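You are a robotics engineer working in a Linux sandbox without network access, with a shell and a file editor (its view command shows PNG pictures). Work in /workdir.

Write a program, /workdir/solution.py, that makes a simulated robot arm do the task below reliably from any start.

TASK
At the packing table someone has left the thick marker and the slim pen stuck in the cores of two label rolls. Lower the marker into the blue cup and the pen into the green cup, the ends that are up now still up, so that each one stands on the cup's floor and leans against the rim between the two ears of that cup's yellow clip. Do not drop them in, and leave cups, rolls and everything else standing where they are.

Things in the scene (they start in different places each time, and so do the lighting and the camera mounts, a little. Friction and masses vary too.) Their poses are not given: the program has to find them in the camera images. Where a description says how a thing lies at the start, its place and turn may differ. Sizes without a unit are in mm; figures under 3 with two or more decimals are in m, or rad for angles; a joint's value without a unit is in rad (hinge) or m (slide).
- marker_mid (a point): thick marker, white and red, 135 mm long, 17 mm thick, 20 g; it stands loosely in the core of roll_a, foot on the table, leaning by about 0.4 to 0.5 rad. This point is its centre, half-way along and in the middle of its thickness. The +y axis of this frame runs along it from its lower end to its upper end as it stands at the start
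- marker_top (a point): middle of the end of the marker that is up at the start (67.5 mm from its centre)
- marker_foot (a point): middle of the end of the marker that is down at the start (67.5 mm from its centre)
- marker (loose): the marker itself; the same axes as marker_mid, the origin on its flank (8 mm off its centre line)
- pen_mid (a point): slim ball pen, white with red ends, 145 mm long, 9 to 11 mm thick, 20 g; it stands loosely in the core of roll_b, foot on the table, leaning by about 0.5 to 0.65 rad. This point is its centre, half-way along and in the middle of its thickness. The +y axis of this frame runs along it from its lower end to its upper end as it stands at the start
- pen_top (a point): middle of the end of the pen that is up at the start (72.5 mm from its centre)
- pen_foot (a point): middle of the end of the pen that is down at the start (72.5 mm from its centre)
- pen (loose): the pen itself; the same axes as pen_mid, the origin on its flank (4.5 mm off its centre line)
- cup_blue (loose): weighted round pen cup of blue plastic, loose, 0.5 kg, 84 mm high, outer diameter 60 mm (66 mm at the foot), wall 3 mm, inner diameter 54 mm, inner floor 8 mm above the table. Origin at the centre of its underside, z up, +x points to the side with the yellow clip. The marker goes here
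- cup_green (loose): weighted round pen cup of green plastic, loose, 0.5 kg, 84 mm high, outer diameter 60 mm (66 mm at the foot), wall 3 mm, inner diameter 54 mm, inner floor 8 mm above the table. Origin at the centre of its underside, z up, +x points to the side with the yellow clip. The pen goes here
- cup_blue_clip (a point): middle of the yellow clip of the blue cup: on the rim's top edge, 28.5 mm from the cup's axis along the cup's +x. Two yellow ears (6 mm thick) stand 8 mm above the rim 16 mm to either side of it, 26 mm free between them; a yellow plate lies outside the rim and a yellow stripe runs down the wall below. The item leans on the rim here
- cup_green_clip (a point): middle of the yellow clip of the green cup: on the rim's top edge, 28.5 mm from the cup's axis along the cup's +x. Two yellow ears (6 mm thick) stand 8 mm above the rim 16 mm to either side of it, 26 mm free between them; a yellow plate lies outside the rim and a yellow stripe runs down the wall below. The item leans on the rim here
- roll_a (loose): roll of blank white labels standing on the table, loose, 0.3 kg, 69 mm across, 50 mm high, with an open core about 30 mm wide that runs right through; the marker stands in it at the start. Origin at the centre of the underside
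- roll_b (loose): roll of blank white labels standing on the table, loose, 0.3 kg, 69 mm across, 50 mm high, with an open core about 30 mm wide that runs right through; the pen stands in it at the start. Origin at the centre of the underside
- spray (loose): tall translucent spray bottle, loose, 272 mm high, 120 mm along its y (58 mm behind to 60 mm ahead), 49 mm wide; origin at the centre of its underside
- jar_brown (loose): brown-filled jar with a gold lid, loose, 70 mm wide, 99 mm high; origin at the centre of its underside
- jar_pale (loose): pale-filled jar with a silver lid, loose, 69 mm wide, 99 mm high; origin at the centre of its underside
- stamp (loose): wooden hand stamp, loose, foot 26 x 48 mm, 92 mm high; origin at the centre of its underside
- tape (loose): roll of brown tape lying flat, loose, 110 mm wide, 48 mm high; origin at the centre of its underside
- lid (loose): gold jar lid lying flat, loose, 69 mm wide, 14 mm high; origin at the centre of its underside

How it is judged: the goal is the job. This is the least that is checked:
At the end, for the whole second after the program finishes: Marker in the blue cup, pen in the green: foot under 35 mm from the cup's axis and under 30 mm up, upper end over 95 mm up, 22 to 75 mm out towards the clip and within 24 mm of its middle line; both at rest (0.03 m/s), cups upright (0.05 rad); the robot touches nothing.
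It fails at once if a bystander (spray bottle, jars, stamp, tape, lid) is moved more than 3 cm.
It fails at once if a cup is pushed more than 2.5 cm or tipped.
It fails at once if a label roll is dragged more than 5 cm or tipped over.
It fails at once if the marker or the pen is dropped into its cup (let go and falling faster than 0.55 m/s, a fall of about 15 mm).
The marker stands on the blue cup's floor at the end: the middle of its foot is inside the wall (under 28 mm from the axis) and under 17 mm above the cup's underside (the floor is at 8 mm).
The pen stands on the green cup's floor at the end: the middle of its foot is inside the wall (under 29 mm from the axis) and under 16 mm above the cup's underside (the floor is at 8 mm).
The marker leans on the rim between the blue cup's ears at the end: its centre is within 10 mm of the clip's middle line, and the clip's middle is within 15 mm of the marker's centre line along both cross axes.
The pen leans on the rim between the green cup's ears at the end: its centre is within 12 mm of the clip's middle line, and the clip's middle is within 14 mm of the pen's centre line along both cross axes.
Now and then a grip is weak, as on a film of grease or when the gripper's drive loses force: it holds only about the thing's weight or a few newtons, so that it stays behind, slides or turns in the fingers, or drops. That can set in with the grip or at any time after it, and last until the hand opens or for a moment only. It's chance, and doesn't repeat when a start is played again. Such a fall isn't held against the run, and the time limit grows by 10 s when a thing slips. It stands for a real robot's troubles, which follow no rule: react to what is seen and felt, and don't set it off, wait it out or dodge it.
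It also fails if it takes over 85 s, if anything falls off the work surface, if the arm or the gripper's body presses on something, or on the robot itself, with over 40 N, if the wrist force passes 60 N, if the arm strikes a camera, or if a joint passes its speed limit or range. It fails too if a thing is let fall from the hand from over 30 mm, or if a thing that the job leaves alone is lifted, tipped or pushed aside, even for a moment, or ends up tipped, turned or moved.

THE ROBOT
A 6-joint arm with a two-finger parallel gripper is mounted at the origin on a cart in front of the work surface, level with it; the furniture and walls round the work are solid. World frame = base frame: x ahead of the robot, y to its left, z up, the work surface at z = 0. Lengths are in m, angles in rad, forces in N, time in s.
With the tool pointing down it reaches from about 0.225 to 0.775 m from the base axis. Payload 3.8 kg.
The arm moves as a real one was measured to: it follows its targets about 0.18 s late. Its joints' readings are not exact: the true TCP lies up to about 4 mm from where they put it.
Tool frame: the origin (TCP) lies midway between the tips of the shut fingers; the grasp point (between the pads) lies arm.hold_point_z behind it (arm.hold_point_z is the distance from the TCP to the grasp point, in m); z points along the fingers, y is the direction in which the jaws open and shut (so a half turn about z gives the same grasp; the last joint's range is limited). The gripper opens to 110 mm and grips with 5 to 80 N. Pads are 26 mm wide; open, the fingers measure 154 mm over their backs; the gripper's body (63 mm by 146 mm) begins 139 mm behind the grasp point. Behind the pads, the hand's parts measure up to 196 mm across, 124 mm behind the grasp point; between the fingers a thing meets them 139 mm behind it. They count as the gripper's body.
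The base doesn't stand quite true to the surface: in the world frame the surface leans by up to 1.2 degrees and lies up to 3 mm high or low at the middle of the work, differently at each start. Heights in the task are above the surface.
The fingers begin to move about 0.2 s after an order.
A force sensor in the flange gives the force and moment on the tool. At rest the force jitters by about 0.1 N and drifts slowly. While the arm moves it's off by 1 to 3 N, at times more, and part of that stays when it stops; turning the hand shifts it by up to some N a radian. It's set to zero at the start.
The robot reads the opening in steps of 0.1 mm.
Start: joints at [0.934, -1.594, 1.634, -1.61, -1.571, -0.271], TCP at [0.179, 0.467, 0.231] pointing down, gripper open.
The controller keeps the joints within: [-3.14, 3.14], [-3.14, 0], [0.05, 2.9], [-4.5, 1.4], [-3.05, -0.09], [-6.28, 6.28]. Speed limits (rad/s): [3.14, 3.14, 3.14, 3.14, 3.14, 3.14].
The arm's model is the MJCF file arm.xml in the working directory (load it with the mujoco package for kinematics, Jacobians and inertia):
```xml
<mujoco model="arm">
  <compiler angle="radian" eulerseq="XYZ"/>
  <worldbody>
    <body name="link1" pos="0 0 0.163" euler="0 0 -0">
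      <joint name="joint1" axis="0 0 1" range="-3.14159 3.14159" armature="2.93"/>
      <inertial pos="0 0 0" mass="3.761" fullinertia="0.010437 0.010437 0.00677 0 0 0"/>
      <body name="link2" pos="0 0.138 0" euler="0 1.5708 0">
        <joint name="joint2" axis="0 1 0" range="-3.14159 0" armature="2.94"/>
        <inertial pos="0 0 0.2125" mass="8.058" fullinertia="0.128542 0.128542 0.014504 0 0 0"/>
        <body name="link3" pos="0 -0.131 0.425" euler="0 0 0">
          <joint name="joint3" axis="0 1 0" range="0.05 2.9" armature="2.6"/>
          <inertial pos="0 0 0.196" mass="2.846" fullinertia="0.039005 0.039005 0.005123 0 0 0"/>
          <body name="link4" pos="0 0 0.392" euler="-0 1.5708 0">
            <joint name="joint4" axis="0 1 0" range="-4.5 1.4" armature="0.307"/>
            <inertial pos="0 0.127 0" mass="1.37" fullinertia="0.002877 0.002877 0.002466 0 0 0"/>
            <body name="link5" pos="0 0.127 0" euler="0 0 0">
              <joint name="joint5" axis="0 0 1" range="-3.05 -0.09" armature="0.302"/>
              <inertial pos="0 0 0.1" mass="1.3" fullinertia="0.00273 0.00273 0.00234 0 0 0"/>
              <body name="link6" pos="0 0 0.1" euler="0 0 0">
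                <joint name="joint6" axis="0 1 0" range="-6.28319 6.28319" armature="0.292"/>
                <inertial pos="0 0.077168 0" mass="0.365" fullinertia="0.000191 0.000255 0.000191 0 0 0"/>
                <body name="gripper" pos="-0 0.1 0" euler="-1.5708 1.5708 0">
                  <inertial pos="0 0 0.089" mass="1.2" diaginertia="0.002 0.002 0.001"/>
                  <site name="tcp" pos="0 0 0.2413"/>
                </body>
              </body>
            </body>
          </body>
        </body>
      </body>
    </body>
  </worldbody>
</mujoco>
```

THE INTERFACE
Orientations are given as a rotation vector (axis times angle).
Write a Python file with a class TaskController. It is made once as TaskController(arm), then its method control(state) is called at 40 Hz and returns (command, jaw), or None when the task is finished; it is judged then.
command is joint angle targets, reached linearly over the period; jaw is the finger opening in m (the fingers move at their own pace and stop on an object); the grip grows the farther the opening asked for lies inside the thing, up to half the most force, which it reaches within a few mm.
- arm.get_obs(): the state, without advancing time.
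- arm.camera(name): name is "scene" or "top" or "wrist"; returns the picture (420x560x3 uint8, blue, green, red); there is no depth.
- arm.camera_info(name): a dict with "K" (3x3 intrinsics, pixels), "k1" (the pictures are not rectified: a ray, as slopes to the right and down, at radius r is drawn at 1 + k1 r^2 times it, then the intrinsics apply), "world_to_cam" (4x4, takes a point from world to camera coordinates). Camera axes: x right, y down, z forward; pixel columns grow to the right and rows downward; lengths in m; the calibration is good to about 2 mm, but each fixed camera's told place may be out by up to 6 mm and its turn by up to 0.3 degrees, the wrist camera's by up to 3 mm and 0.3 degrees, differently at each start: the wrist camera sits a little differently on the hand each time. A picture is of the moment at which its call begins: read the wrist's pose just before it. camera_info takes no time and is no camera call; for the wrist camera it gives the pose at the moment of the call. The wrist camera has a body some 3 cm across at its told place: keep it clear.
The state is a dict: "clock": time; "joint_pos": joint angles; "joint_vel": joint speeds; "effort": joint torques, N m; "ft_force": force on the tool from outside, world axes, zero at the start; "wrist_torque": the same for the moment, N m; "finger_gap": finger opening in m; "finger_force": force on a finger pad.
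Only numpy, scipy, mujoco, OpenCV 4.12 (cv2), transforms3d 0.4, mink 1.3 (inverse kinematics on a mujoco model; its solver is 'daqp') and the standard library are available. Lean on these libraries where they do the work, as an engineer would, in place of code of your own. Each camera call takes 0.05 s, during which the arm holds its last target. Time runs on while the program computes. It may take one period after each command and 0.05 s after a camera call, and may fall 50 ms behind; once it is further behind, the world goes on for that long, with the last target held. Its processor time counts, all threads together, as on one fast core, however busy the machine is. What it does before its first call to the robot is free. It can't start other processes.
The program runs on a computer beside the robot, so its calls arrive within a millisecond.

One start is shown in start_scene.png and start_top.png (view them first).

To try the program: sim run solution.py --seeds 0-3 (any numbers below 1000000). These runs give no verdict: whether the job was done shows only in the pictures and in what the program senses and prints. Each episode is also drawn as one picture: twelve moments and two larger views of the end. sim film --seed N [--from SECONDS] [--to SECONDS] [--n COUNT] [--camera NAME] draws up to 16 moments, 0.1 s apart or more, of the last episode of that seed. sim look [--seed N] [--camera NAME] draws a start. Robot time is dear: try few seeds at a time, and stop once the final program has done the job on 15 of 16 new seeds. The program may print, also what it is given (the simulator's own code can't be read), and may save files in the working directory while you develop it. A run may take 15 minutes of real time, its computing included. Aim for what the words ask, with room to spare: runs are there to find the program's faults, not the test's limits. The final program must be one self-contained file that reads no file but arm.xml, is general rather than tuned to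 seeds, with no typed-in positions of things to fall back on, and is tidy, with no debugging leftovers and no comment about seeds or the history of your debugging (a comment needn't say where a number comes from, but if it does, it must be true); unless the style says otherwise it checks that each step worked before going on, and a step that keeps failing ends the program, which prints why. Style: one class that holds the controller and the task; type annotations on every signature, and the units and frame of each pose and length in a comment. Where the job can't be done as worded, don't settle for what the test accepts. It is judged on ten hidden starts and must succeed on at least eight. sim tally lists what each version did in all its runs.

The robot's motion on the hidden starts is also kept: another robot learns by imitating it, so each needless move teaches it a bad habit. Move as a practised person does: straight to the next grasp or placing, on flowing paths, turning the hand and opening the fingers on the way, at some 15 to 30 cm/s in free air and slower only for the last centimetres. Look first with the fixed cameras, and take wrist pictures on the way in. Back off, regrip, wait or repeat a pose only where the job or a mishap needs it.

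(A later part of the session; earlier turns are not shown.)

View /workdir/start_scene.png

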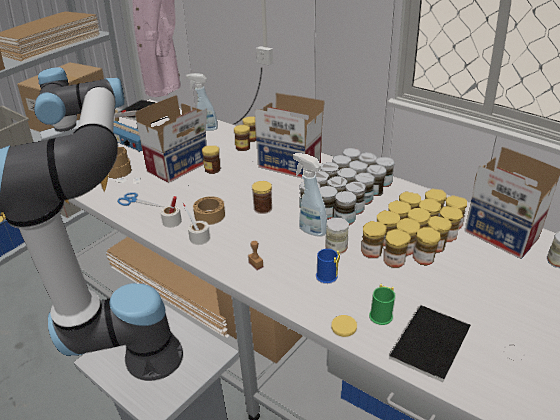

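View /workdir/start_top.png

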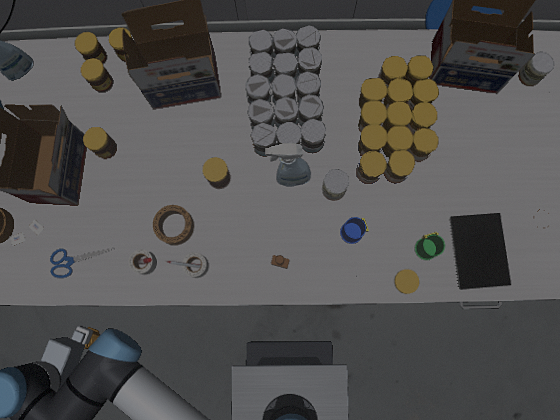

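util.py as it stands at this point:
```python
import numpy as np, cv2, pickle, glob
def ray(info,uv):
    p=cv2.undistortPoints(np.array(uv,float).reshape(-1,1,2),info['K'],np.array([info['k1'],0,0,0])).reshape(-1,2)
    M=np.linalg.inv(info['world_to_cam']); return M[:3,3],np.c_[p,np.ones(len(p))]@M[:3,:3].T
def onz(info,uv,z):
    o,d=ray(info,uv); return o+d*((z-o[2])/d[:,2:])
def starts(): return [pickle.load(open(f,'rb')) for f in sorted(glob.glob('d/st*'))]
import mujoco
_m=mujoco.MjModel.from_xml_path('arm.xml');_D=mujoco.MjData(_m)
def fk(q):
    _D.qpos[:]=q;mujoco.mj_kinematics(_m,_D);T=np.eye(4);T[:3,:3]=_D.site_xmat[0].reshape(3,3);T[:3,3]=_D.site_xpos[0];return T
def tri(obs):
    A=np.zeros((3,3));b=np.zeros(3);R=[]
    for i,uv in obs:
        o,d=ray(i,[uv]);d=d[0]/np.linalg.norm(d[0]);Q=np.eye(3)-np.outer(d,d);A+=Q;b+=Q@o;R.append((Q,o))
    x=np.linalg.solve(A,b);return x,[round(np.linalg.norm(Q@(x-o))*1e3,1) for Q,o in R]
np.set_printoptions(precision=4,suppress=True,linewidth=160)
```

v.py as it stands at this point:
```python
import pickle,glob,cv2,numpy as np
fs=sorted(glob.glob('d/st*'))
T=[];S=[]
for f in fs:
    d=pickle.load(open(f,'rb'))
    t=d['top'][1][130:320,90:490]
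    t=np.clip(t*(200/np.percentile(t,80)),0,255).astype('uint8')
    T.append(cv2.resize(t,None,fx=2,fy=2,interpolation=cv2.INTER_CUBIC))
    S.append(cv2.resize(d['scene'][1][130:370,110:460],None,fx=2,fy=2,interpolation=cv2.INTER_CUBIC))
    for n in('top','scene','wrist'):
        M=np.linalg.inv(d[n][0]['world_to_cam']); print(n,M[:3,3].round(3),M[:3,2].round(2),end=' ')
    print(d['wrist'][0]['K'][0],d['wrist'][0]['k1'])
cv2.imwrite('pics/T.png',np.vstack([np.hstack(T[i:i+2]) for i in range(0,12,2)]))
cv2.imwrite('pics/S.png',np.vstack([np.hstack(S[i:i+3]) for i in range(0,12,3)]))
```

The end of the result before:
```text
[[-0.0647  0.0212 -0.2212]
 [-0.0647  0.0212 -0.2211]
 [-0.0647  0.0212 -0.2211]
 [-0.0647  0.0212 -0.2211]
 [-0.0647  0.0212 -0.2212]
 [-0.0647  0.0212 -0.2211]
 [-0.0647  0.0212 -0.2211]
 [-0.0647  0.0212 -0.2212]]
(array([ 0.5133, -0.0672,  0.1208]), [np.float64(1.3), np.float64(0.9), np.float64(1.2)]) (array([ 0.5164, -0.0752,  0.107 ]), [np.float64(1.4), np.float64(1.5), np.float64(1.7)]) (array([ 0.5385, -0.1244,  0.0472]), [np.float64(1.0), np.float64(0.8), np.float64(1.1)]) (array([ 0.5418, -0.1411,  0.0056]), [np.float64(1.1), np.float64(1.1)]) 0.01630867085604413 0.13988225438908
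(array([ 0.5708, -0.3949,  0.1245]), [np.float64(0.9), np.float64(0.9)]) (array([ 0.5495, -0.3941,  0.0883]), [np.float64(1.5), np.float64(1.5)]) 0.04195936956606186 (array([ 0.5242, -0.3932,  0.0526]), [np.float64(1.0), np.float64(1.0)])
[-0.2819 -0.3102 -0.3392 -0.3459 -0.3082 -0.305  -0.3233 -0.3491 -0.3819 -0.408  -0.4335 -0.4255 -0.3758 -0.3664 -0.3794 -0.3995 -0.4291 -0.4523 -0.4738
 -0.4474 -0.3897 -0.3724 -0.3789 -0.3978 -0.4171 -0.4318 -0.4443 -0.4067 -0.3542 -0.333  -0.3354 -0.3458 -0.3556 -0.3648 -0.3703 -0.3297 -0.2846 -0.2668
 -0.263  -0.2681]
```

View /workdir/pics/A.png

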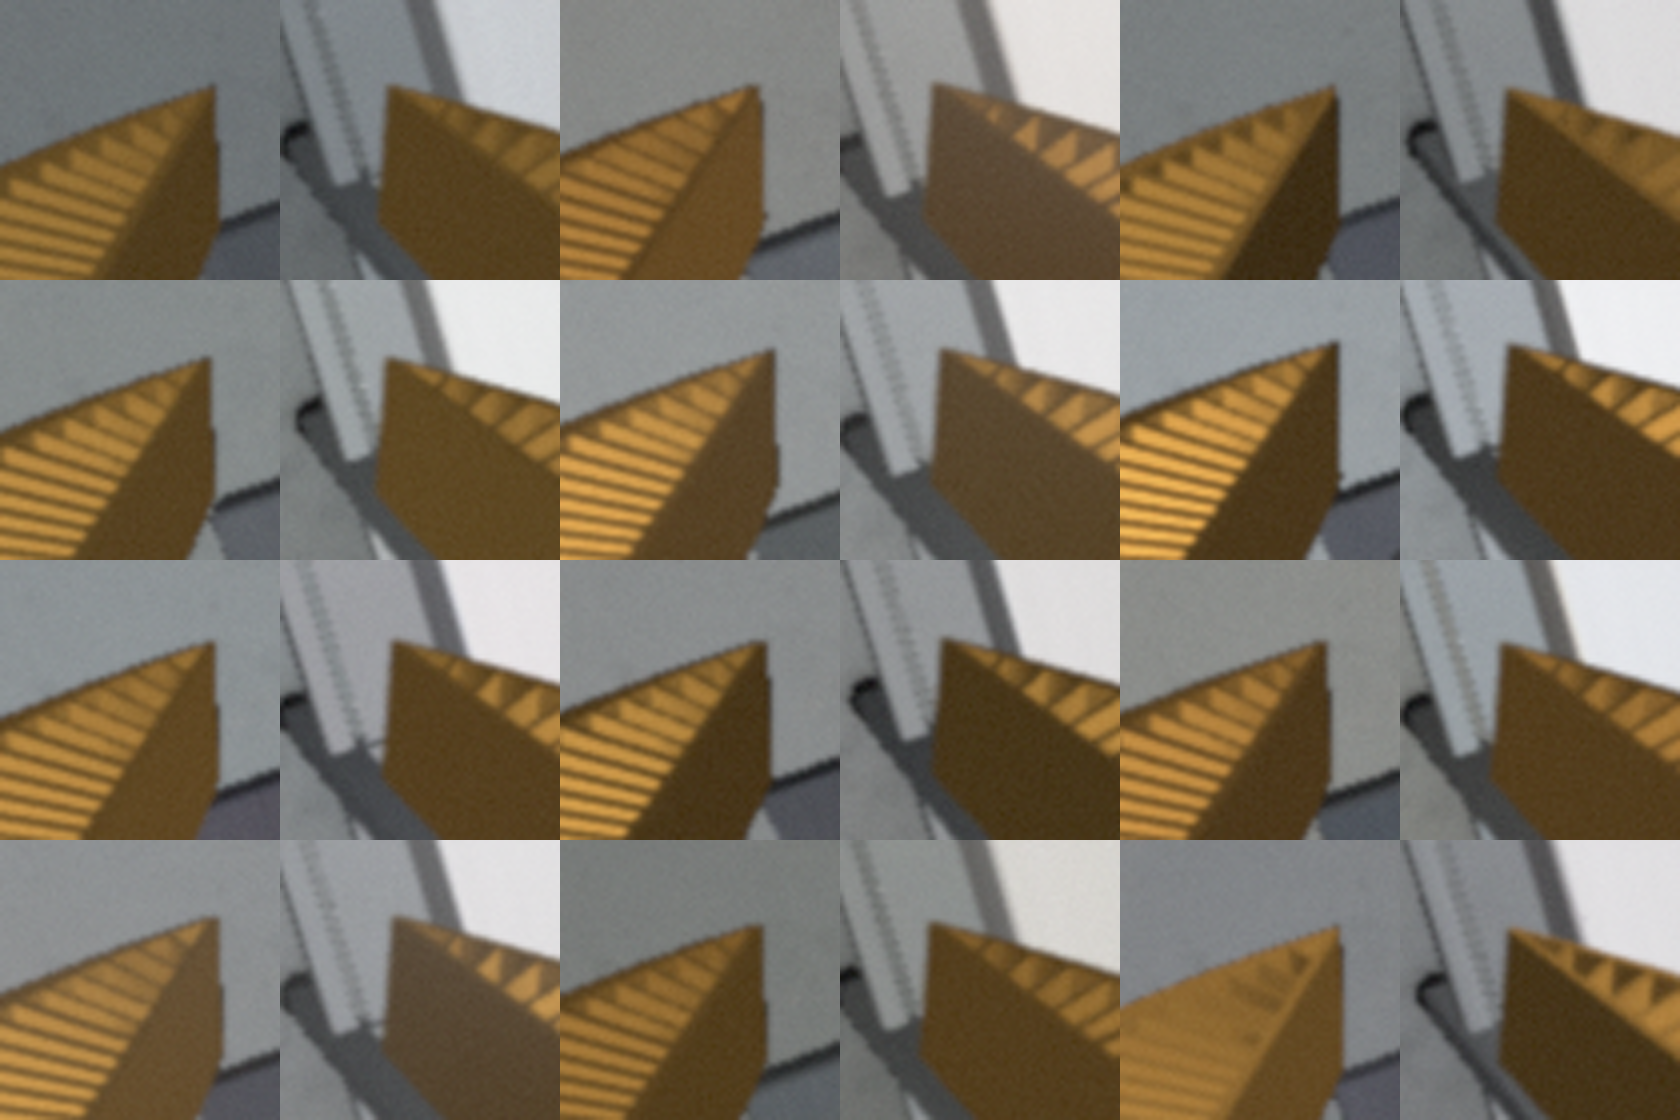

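```bash
cd /workdir; python - <<'E'
from util import *
S=starts()
out=[]
for d in S:
    im=d['wrist'][1].astype('f4');i=dict(d['wrist'][0]);T=fk(d['obs']['joint_pos']);i['world_to_cam']=i['world_to_cam']@T
    b,g,r=im.transpose(2,0,1);o=(r-b)/(im.max(2)+10)
    row=[]
    for x0,sg in((233,-1),(387,1)):
        gm=np.linalg.norm(np.gradient(im,axis=0),axis=2);gx=np.linalg.norm(np.gradient(im,axis=1),axis=2)
        xs=x0+sg*np.arange(8,45);ys=[]
        for x in xs:
            k=205+np.argmax(o[205:,x]>.2);w=gm[k-2:k+3,x]**2;ys.append((w*np.arange(k-2,k+3)).sum()/w.sum())
        a=np.polyfit(xs,ys,1)
        yy=np.arange(226,248);xx=[]
        for y in yy:
            c=x0-sg*10+sg*np.arange(25);k=c[np.argmax(o[y,c]>.2)];w=gx[y,k-2:k+3]**2;xx.append((w*np.arange(k-2,k+3)).sum()/w.sum())
        c=np.polyfit(yy,xx,1);y=(a[0]*c[1]+a[1])/(1-a[0]*c[0]);x=c[0]*y+c[1]
        tip=onz(i,[(x,y)],0)[0]
        O,D=ray(i,[(xs[-1],np.polyval(a,xs[-1]))]);p=O+D[0]*(tip[0]-O[0])/D[0,0]
        row+=[*tip[:2],*p[1:]]
    out.append(row)
out=np.array(out)*1e3;print(out.round(1),out.mean(0),out.std(0),d['obs']['finger_gap'])
log,P=pickle.load(open('d/probe2.pk','rb'));g={p[0]:p for p in P}
im=g['green2'][3];print(im[190,300],im[215,320],im[182,271],im[173,278],im[215,270])
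E
```

```text
[[-10.   56.5  76.5 -41.1 -10.4 -55.  -72.4 -33.3]
 [-10.7  58.1  77.3 -38.1 -11.1 -52.1 -70.7 -36.9]
 [-10.3  55.5  76.3 -41.6 -10.1 -54.7 -71.7 -35. ]
 [-11.5  57.3  76.9 -39.3 -11.8 -54.9 -72.1 -33.6]
 [-13.1  56.6  76.2 -41.3 -13.4 -53.6 -71.6 -34.4]
 [-14.9  55.3  75.4 -43.9 -14.1 -54.7 -72.2 -33.1]
 [-11.2  56.6  76.2 -42.  -11.3 -55.7 -72.8 -32.2]
 [-11.6  57.3  76.6 -40.5 -11.6 -54.2 -72.1 -33.7]
 [-11.   57.7  77.2 -38.4 -10.9 -53.8 -71.5 -35.2]
 [-12.2  55.8  75.8 -43.2 -12.  -55.8 -72.7 -32.4]
 [-10.6  58.8  77.4 -37.7 -11.2 -51.6 -70.2 -37.8]
 [-10.3  54.7  76.  -42.6  -9.9 -55.3 -72.2 -34. ]] [-11.4453  56.6792  76.4821 -40.8149 -11.483  -54.2899 -71.85   -34.2975] [1.3315 1.1697 0.6092 1.9574 1.1975 1.2725 0.7446 1.6303] 0.11055899999999999
[105 172  83] [45 65 43] [ 87 203 215] [ 87 205 220] [168 171 174]
```

```bash
cd /workdir; cat > p1.txt <<'E'
"""Stand the marker in the blue cup and the pen in the green one, leaning in their clips.

The top camera gives the rough layout. Wrist pictures taken on the move refine it by fitting
the outlines of the known shapes. The hand moves by overlapping smooth strokes, so that
corrections blend into the motion. Each item is picked, carried, stood on the cup's floor by
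touch, let go and looked at; after a slip it is found again and picked from where it is.

Units: m, rad, s, N; pictures in px. Points are in the world (base) frame unless a comment says
"tool frame". A "pose" is the TCP's [x, y, z, heading, tilt about x, tilt about y], world frame,
heading being the direction of the tool's x axis. A "line" is an item's [foot, top], the middles
of its two ends. An "obstacle" is an upright cylinder [x, y, radius, height].
"""
from collections.abc import Callable, Generator
from types import SimpleNamespace as Record
from typing import Any

import cv2
import mink
import mujoco
import numpy as np
from scipy.spatial.transform import Rotation

Array = np.ndarray
Command = tuple[Array, float]
Steps = Generator[Command, None, Any]

UP = np.array([0.0, 0.0, 1.0])
PERIOD = 0.025  # s

# Shapes, m. Heights are above the thing's underside.
CUP_RIM, CUP_BORE, CUP_FOOT = 0.030, 0.027, 0.033  # radii
CUP_HEIGHT, CUP_FLOOR, EAR_TOP = 0.084, 0.008, 0.092
EAR_OUT, EAR_SIDE, PLATE_OUT = 0.0285, 0.016, 0.0335  # cup frame: x, y of the ears, x of the plate
ROLL_RADIUS, ROLL_HEIGHT = 0.0345, 0.050
CORE_RING, CORE_BORE = 0.023, 0.020  # radii of the cardboard core as the pictures show it
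SPRAY_HEIGHT = 0.272
TIP_HALF_WIDTH = 0.0128  # along the tool's x
REACH = (0.225, 0.775)  # from the base axis

# Items, m and rad. Stations are distances from the foot. "outline" lists (station, radius) as
# seen; "red" and "white" are spans of stations; "grip" is the station put between the pads;
# "rest" is the lean in the roll and "lean" the lean at which the item is let go in the cup.
ITEMS = (
    dict(name="marker", cup="blue", length=0.135, radius=0.0085, rest=0.45, lean=0.40,
         outline=((0, 0.0060), (0.03, 0.0075), (0.092, 0.0076), (0.135, 0.0056)),
         white=(0.008, 0.088), red=(0.092, 0.135), grip=0.113),
    dict(name="pen", cup="green", length=0.145, radius=0.0047, rest=0.57, lean=0.47,
         outline=((0, 0.0038), (0.123, 0.0040), (0.129, 0.0035), (0.139, 0.0013)),
         white=(0.010, 0.122), red=(0.129, 0.139), grip=0.117),
)


def unit(v: Array) -> Array:
    return v / (np.linalg.norm(v, axis=-1, keepdims=True) + 1e-12)


def bearing(angle: Array | float) -> Array:
    """Horizontal unit vectors at the given angles from the world's x axis."""
    return np.stack([np.cos(angle), np.sin(angle), np.zeros_like(angle)], -1)


def wrap(angle: Array | float) -> Array:
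    return (angle + np.pi) % (2 * np.pi) - np.pi


def hue(pixels: Array, name: str) -> Array:
    """How well BGR pixels match a named colour, 0 to 1, whatever their brightness."""
    b, g, r = pixels[..., 0], pixels[..., 1], pixels[..., 2]
    match name:
        case "blue":
            excess = (b - np.maximum(g, r)) / 0.28
        case "green":
            excess = (g - np.maximum(b, r)) / 0.22
        case "red":
            excess = (r - g - 1.5 * np.maximum(g - b, 0)) / 0.35
        case "brown":
            excess = np.minimum(r - g, g - b) / 0.11
        case "yellow":
            excess = (g - b - 1.5 * np.abs(r - g)) / 0.30
        case "spray":
            excess = np.minimum(g - r, 2.5 * (g - r) - (b - r)) / 0.07
        case _:
            raise KeyError(name)
    return np.clip(excess / (np.maximum(np.maximum(b, g), r) + 10), 0, 1)


def project(view: Record, points: Array) -> Array:
    """Pixels at which points, given in the view's frame, are drawn."""
    local = (points - view.eye) @ view.axes
    slope = local[..., :2] / np.maximum(local[..., 2:], 0.01)
    square = np.minimum((slope * slope).sum(-1, keepdims=True), 1.5)
    return slope * (1 + view.k1 * square) * view.K[[0, 1], [0, 1]] + view.K[:2, 2]


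def back_project(view: Record, pixels: Array, height: float) -> Array:
    """Points at the given height that are drawn at the pixels."""
    slope = cv2.undistortPoints(pixels.reshape(-1, 1, 2).astype(float), view.K,
                                np.array([view.k1, 0, 0, 0])).reshape(-1, 2)
    rays = np.c_[slope, np.ones(len(slope))] @ view.axes.T
    return view.eye + rays * (height - view.eye[2]) / rays[:, 2:]


def sample(image: Array, pixels: Array) -> Array:
    """Interpolated values of an image at an array of pixels; zero outside it."""
    table = pixels.reshape(len(pixels), -1, 2).astype(np.float32)
    values = cv2.remap(image, table, None, cv2.INTER_LINEAR)
    return values.reshape(pixels.shape[:-1] + image.shape[2:])


def shade(view: Record, points: Array, colour: str) -> Array:
    """How well the picture matches a colour where the points are drawn."""
    pixels = project(view, points)
    return hue(sample(view.image, pixels), colour) * sample(view.clear, pixels)


def find_edges(view: Record, pixels: Array, normals: Array, colour: str, half_width: Array,
               reach: float) -> tuple[Array, Array]:
    """Search along normals for the end of a colour or, for "white", a bar of known width.

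    Returns each find's shift along its normal (px) and whether it is to be trusted.
    """
    shifts = np.arange(-reach - 0.5, reach + 0.75, 0.5)

    def along(offset: Array | float) -> Array:
        return pixels[:, None] + (shifts + offset)[..., None] * normals[:, None]

    def contrast(offset: Array | float) -> Array:
        step = sample(view.image, along(offset + 0.6)) - sample(view.image, along(offset - 0.6))
        return np.sqrt((step * step).sum(-1))

    if colour == "white":
        margin = half_width[:, None]
        score = (np.sqrt(contrast(-margin)) + np.sqrt(contrast(margin))) ** 2 / 4
    else:
        margin = 0.0
        inner, outer = (hue(sample(view.image, along(side)), colour) for side in (-1.2, 1.8))
        score = contrast(0.0) * np.clip(2.5 * (inner - outer - 0.15), 0, 1)
    clear = np.minimum(sample(view.clear, along(-margin)), sample(view.clear, along(margin)))
    best = 1 + np.argmax((score * (1 - 0.4 * (shifts / reach) ** 2))[:, 1:-1], 1)
    rows = np.arange(len(pixels))
    left, peak, right = (score[rows, best + i] for i in (-1, 0, 1))
    refined = np.clip(0.25 * (right - left) / np.maximum(2 * peak - left - right, 1e-3), -0.5, 0.5)
    return shifts[best] + refined, (peak > 14) & (clear[rows, best] > 0.99)


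def fit_outline(view: Record, track: Record, outline: Callable[[Array], list[tuple]],
                start: Array, reaches: tuple[float, ...], length: float = 0.0) -> Record:
    """Kalman update of a track (control points x, covariance P) from a shape's outline.

    outline(x) gives groups of (weights on the control points, offsets, outward vectors,
    colour). A length, if given, is the distance between the first two control points. The
    result also holds "support": the share of the visible outline that was found in its place.
    """
    x, information = start.copy(), np.linalg.inv(track.P)
    for reach in reaches:
        rows, misses, found, visible = [], [], [], 0
        for weights, offsets, outward, colour in outline(x):
            points = weights @ x + offsets
            pixels = project(view, points)
            spread = project(view, points + outward) - pixels
            normals = unit(spread)
            slopes = (project(view, points[:, None] + 1e-3 * np.eye(3)) - pixels[:, None]) / 1e-3
            gain = np.einsum("nij,nj->ni", slopes, normals)
            shift, good = find_edges(view, pixels, normals, colour,
                                     np.linalg.norm(spread, axis=1), reach)
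            rows.append((weights[:, :, None] * gain[:, None]).reshape(len(points), -1))
            misses.append(shift)
            found.append(good)
            visible += (sample(view.clear, pixels) > 0.99).sum()
        good = np.concatenate(found)
        J, miss = np.vstack(rows)[good], np.concatenate(misses)[good]
        base, pull = information.copy(), information @ (track.x - x).ravel()
        if length:
            axis = unit(x[1] - x[0])
            row = np.r_[-axis, axis, np.zeros(x.size - 6)] / 0.0003
            base += np.outer(row, row)
            pull += row * (length - np.linalg.norm(x[1] - x[0])) / 0.0003
        step = np.zeros(x.size)
        for scale in (reach, reach / 2, max(reach / 4, 0.7), max(reach / 6, 0.7)):
            weight = 1 / (1 + ((miss - J @ step) / scale) ** 2) ** 2
            total = base + J.T @ (J * weight[:, None])
            step = np.linalg.solve(total, pull + J.T @ (weight * miss))
        x = x + step.reshape(-1, 3)
    support = (np.abs(miss - J @ step) < 1.0).sum() / max(visible, 12)
    return Record(x=x, P=np.linalg.inv(total), support=support)


def ring_outline(view: Record, centre: Array, rings: tuple[tuple[float, float], ...]
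                 ) -> tuple[Array, Array]:
    """Offsets from the centre, and outward vectors, of the silhouette of stacked level rings.

    Each ring is (radius, height).
    """
    around = bearing(np.linspace(0, 2 * np.pi, 48, endpoint=False))
    offsets = np.array([radius * around + height * UP for radius, height in rings])
    pixels = project(view, centre + offsets)
    tangent = np.roll(pixels[0], 1, 0) - np.roll(pixels[0], -1, 0)
    normal = tangent[:, ::-1] * [1, -1]
    normal *= np.sign((normal * (pixels[0] - pixels[0].mean(0))).sum(1))[:, None]
    outermost = (pixels * normal).sum(-1).argmax(0)
    return offsets[outermost, np.arange(len(around))], 0.001 * around


def item_outline(view: Record, item: Record, x: Array) -> list[tuple]:
    """Outline groups of an item whose control points are its line and, if a third, its roll."""
    axis = unit(x[1] - x[0])
    side = unit(np.cross(axis, view.eye - x[1]))
    facing = np.cross(side, axis)

    def weights(stations: Array) -> Array:
        share = stations / item.length
        return np.c_[1 - share, share, np.zeros((len(share), len(x) - 2))]

    def radius(stations: Array) -> Array:
        return np.interp(stations, *np.transpose(item.outline))[:, None]

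    def end(station: float, way: float, rim: float, colour: str) -> tuple:
        """The arc that closes a part at a station: way is its outward sense along the axis."""
        turn = np.linspace(-0.6, 0.6, 5)[:, None]
        stations = np.full(5, station)
        offsets = radius(stations) * (rim * np.cos(turn) * facing + np.sin(turn) * side)
        return weights(stations), offsets, np.tile(0.001 * way * axis, (5, 1)), colour

    white = np.linspace(*item.white, 22)
    red = np.repeat(np.linspace(item.red[0] + 0.002, item.red[1] - 0.003, 6), 2)
    flank = np.resize([1.0, -1.0], len(red))[:, None] * side
    far_rim = -np.sign((view.eye - x[1]) @ axis)
    groups = [(weights(white), 0 * radius(white) * side, radius(white) * side, "white"),
              (weights(red), radius(red) * flank, 0.001 * flank, "red"),
              end(item.red[0], -1, 1, "red")]
    if item.red[1] == item.length:
        groups.append(end(item.length, 1, far_rim, "red"))
    if len(x) == 3:
        offsets, outward = ring_outline(view, x[2], ((CORE_RING, ROLL_HEIGHT),))
        groups.append((np.tile([0.0, 0, 1], (len(offsets), 1)), offsets, outward, "brown"))
    return groups


def likeness(view: Record, item: Record, lines: Array) -> Array:
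    """How much the picture looks like the item along each of many lines, 0 to about 2."""
    foot, axis = lines[:, :1], unit(lines[:, 1:] - lines[:, :1])
    side = unit(np.cross(axis, view.eye - foot))
    low, high = item.red
    red = foot + np.linspace(low + 0.002, high - 0.003, 5)[:, None] * axis
    plain = foot + np.array([[low - 0.014], [low - 0.007], [high + 0.012]]) * axis
    colour = shade(view, red, "red").mean(1) - shade(view, plain, "red").mean(1)
    stations = np.linspace(*item.white, 12)
    middle = project(view, foot + stations[:, None] * axis)
    radius = np.interp(stations, *np.transpose(item.outline))[:, None]
    spread = project(view, foot + stations[:, None] * axis + radius * side) - middle
    step = 1.2 * unit(spread)
    flanks = [np.abs(sample(view.image, middle + way * spread + step)
                     - sample(view.image, middle + way * spread - step)).max(-1) for way in (1, -1)]
    edges = np.sqrt(np.minimum(flanks[0] / 40, 1) * np.minimum(flanks[1] / 40, 1))
    body = sample(view.image, middle)
    grey = np.ptp(body, axis=-1) < 0.25 * body.max(-1)
    return colour + (edges * grey * sample(view.clear, middle)).mean(1)


def clip_scores(view: Record, centre: Array, headings: Array) -> Array:
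    """How well a cup's clip fits the picture at each heading."""
    ear, plate = EAR_TOP - 0.003, CUP_HEIGHT
    spots = np.array([  # cup frame x, y, z, then the weight of yellow there
        *[(EAR_OUT + dx, EAR_SIDE + dy, ear, 1) for dx, dy in ((0, 0), (0, 0.002), (0, -0.002))],
        *[(PLATE_OUT, y, plate, 0.5) for y in (0.004, 0.011, 0.017)],
        (EAR_OUT - 0.001, EAR_SIDE + 0.0055, ear, -1),
        (EAR_OUT - 0.002, EAR_SIDE - 0.0055, ear, -0.5),
        (PLATE_OUT, EAR_SIDE + 0.006, plate, -1),
        (PLATE_OUT + 0.010, 0.010, plate, -2)])
    spots = np.vstack([spots, spots * [1, -1, 1, 1]])
    out, side = bearing(headings)[:, None], bearing(headings + np.pi / 2)[:, None]
    points = centre + spots[:, :1] * out + spots[:, 1:2] * side + spots[:, 2:3] * UP
    return shade(view, points, "yellow") @ spots[:, 3]


def spots_of(view: Record, colour: str, height: float, inner: tuple[float, float],
             outer: tuple[float, float], count: int) -> list[tuple[float, Array]]:
    """Best places within reach for a ring of colour with none around it, as (score, foot point).

    inner and outer are spans of radii at the given height.
    """
    cell = 0.002
    x, y = np.meshgrid(np.arange(0, REACH[1], cell), np.arange(-REACH[1], REACH[1], cell))
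    plan = shade(view, np.dstack([x, y, np.full_like(x, height)]), colour)
    span = np.arange(-25, 26) * cell
    radius = np.hypot(span, span[:, None])
    inside, outside = ((radius >= low) & (radius <= high) for low, high in (inner, outer))
    score = cv2.filter2D(plan, -1, inside / inside.sum() - 1.5 * outside / outside.sum())
    score[(np.hypot(x, y) < REACH[0]) | (np.hypot(x, y) > REACH[1])] = -1
    spots = []
    for _ in range(count):
        row, column = np.unravel_index(score.argmax(), score.shape)
        spots.append((float(score[row, column]), np.array([x[row, column], y[row, column], 0])))
        cv2.circle(score, (int(column), int(row)), 25, -1, -1)
    return spots


def leaning_lines(item: Record, base: Array, bore: float, floor: float, headings: Array,
                  lean: float) -> Array:
    """Lines of an item that stands in a round holder with its foot against the wall."""
    out = bearing(headings)
    foot = (base - (bore - item.radius * np.cos(lean)) * out
            + (floor + item.radius * np.sin(lean)) * UP)
    return np.stack([foot, foot + item.length * (np.sin(lean) * out + np.cos(lean) * UP)], -2)


def covariance(common: tuple[float, float, float], *own: tuple[float, float, float]) -> Array:
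    """Covariance of control points with a shared error and one each, given as deviations (m)."""
    shared = np.kron(np.ones((len(own), len(own))), np.diag(np.square(common)))
    return shared + np.diag(np.square(own).ravel())
E
cat > t1.py <<'E'
exec(open('p1.txt').read())
from util import starts,fk,pickle
import time
def mk(info,im):
    M=np.linalg.inv(info['world_to_cam'])
    return Record(image=im.astype('f4'),K=info['K'],k1=info['k1'],eye=M[:3,3],axes=M[:3,:3],clear=np.ones(im.shape[:2],'f4'))
items=[Record(**i) for i in ITEMS]
H=np.radians(np.arange(0,360,3.))
if __name__=='__main__':
  T=[]
  for k,d in enumerate(starts()):
    v=mk(*d['top']);sc=mk(*d['scene']);t=time.process_time()
    v.image*=180/np.median(v.image[150:290,150:410])
    im=cv2.resize(np.clip(v.image,0,255).astype('u1'),None,fx=3,fy=3)
    P=lambda p:tuple((project(v,p)*3+1).round().astype(int))
    print(k,end=' ')
    for c in('blue','green'):
        sp=spots_of(v,c,.045,(0,.026),(.042,.05),2);x=sp[0][1][None]
        def ol(x):
            o,w=ring_outline(v,x[0],((CUP_RIM,CUP_HEIGHT),(CUP_FOOT,0),(CUP_FOOT,.005)));return [(np.ones((len(o),1)),o,w,c)]
        f=fit_outline(v,Record(x=x,P=covariance((.005,.005,.001),(0,0,0))),ol,x,(3,2))
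        s=clip_scores(v,f.x[0],H);h=H[s.argmax()]
        print(c,[round(a[0],2) for a in sp],round(f.support,2),s.max().round(1),s[abs(wrap(H-h))>.6].max().round(1),end=' ')
        cv2.line(im,P(f.x[0]+.084*UP),P(f.x[0]+.084*UP+.05*bearing(h)),(0,0,255))
    for s,c in spots_of(v,'brown',.05,(.018,.023),(.027,.033),4):
        ring=np.percentile(shade(v,c+.05*UP+.021*bearing(H),'brown'),35)
        L=[np.vstack([leaning_lines(i,c,CORE_BORE,0,H,i.rest+dl) for dl in(-.06,-.03,0,.03,.06)]) for i in items]
        q=[likeness(v,i,l) for i,l in zip(items,L)]
        print('|',round(s,2),ring.round(2),[a.max().round(2).item() for a in q],end=' ')
        if ring>.2 and s>.2:
          for l,a,col in zip(L,q,((255,0,0),(0,160,0))):
            cv2.line(im,P(l[a.argmax(),0]),P(l[a.argmax(),1]),col)
    print(round(time.process_time()-t,2))
    sh=hue(v.image,'spray');im[cv2.resize(sh,None,fx=3,fy=3)>.5]=(255,0,255)
    T.append(im[390:900,330:1380])
  cv2.imwrite('pics/T.png',np.vstack([np.hstack(T[i:i+2]) for i in range(0,len(T),2)])[:2040])
E
python t1.py
```

View /workdir/pics/T.png

```text
0 blue [0.98, 0.44] 1.0 6.8 3.0 green [1.0, 0.06] 0.88 7.5 3.8 | 0.73 0.86 [1.0299999713897705, 1.1399999856948853] | 0.7 0.91 [0.8199999928474426, 0.699999988079071] | 0.53 0.02 [0.18000000715255737, 0.1899999976158142] | 0.28 0.0 [1.159999966621399, 0.8600000143051147] 0.85
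1 blue [0.98, 0.45] 0.98 6.3 3.1 green [1.0, 0.05] 0.94 5.0 2.7 | 0.63 0.97 [1.0800000429153442, 0.6399999856948853] | 0.61 0.81 [1.1100000143051147, 1.9199999570846558] | 0.44 0.14 [0.20999999344348907, 0.20000000298023224] | 0.36 0.0 [0.8500000238418579, 1.1100000143051147] 0.75
2 blue [1.0, 0.35] 0.98 6.0 2.9 green [0.93, 0.06] 0.71 4.1 2.8 | 0.59 1.0 [1.2599999904632568, 1.8300000429153442] | 0.59 1.0 [1.5299999713897705, 0.7900000214576721] | 0.55 0.05 [0.23000000417232513, 0.20000000298023224] | 0.26 0.0 [0.5600000023841858, 1.3600000143051147] 0.49
3 blue [0.91, 0.42] 0.83 6.3 2.8 green [1.0, 0.03] 0.85 2.7 1.6 | 0.7 0.94 [0.7799999713897705, 1.659999966621399] | 0.66 0.7 [0.800000011920929, 0.5899999737739563] | 0.49 0.0 [0.1899999976158142, 0.2199999988079071] | 0.33 0.0 [1.090000033378601, 0.7699999809265137] 0.57
4 blue [0.99, 0.46] 0.83 7.2 3.2 green [0.93, 0.06] 0.83 5.0 2.9 | 0.66 0.83 [0.9300000071525574, 1.7100000381469727] | 0.61 0.67 [1.8600000143051147, 0.8899999856948853] | 0.5 0.0 [0.23000000417232513, 0.23999999463558197] | 0.32 0.0 [0.9399999976158142, 0.550000011920929] 0.46
5 blue [0.74, 0.32] 0.19 0.0 0.0 green [1.0, 0.06] 0.67 4.4 2.7 | 0.65 0.61 [0.9300000071525574, 1.4800000190734863] | 0.65 0.76 [1.3700000047683716, 0.6800000071525574] | 0.46 0.0 [0.1899999976158142, 0.23999999463558197] | 0.42 0.0 [1.2599999904632568, 1.6399999856948853] 0.51
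6 blue [0.85, 0.43] 1.0 5.9 3.0 green [0.96, 0.03] 0.94 6.1 3.7 | 0.59 0.57 [0.8899999856948853, 1.850000023841858] | 0.58 0.84 [1.559999942779541, 0.6399999856948853] | 0.52 0.0 [0.25999999046325684, 0.25999999046325684] | 0.19 0.0 [0.75, 0.7300000190734863] 0.46
7 blue [0.9, 0.45] 0.81 5.4 2.9 green [1.0, 0.06] 0.62 6.7 2.9 | 0.6 0.96 [1.5399999618530273, 1.2200000286102295] | 0.6 1.0 [0.8999999761581421, 1.5] | 0.54 0.03 [0.27000001072883606, 0.20000000298023224] | 0.25 0.0 [0.5600000023841858, 0.9200000166893005] 0.46
8 blue [0.79, 0.41] 0.77 6.1 3.6 green [0.98, 0.05] 0.92 7.7 3.9 | 0.66 0.96 [0.9599999785423279, 1.7899999618530273] | 0.63 0.77 [0.5299999713897705, 0.5299999713897705] | 0.48 0.0 [0.20000000298023224, 0.2199999988079071] | 0.3 0.0 [0.10999999940395355, 0.11999999731779099] 0.47
9 blue [0.95, 0.45] 0.9 7.2 3.8 green [0.97, 0.05] 0.79 6.6 2.8 | 0.64 0.79 [1.0399999618530273, 1.590000033378601] | 0.6 0.58 [1.7799999713897705, 0.7300000190734863] | 0.54 0.0 [0.1899999976158142, 0.20999999344348907] | 0.25 0.0 [0.6800000071525574, 0.6499999761581421] 0.5
10 blue [1.0, 0.35] 0.94 6.2 2.7 green [0.97, 0.02] 0.94 7.5 3.8 | 0.61 0.99 [0.8799999952316284, 1.6100000143051147] | 0.54 0.9 [1.3899999856948853, 0.6000000238418579] | 0.48 0.0 [0.18000000715255737, 0.1899999976158142] | 0.37 0.0 [0.7699999809265137, 1.2000000476837158] 0.52
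11 blue [0.94, 0.36] 0.94 5.9 2.9 green [1.0, 0.05] 0.94 5.7 2.8 | 0.66 0.68 [0.8799999952316284, 1.5] | 0.64 0.79 [0.949999988079071, 0.75] | 0.47 0.0 [0.20999999344348907, 0.25] | 0.25 0.0 [1.0099999904632568, 0.9100000262260437] 0.51
```

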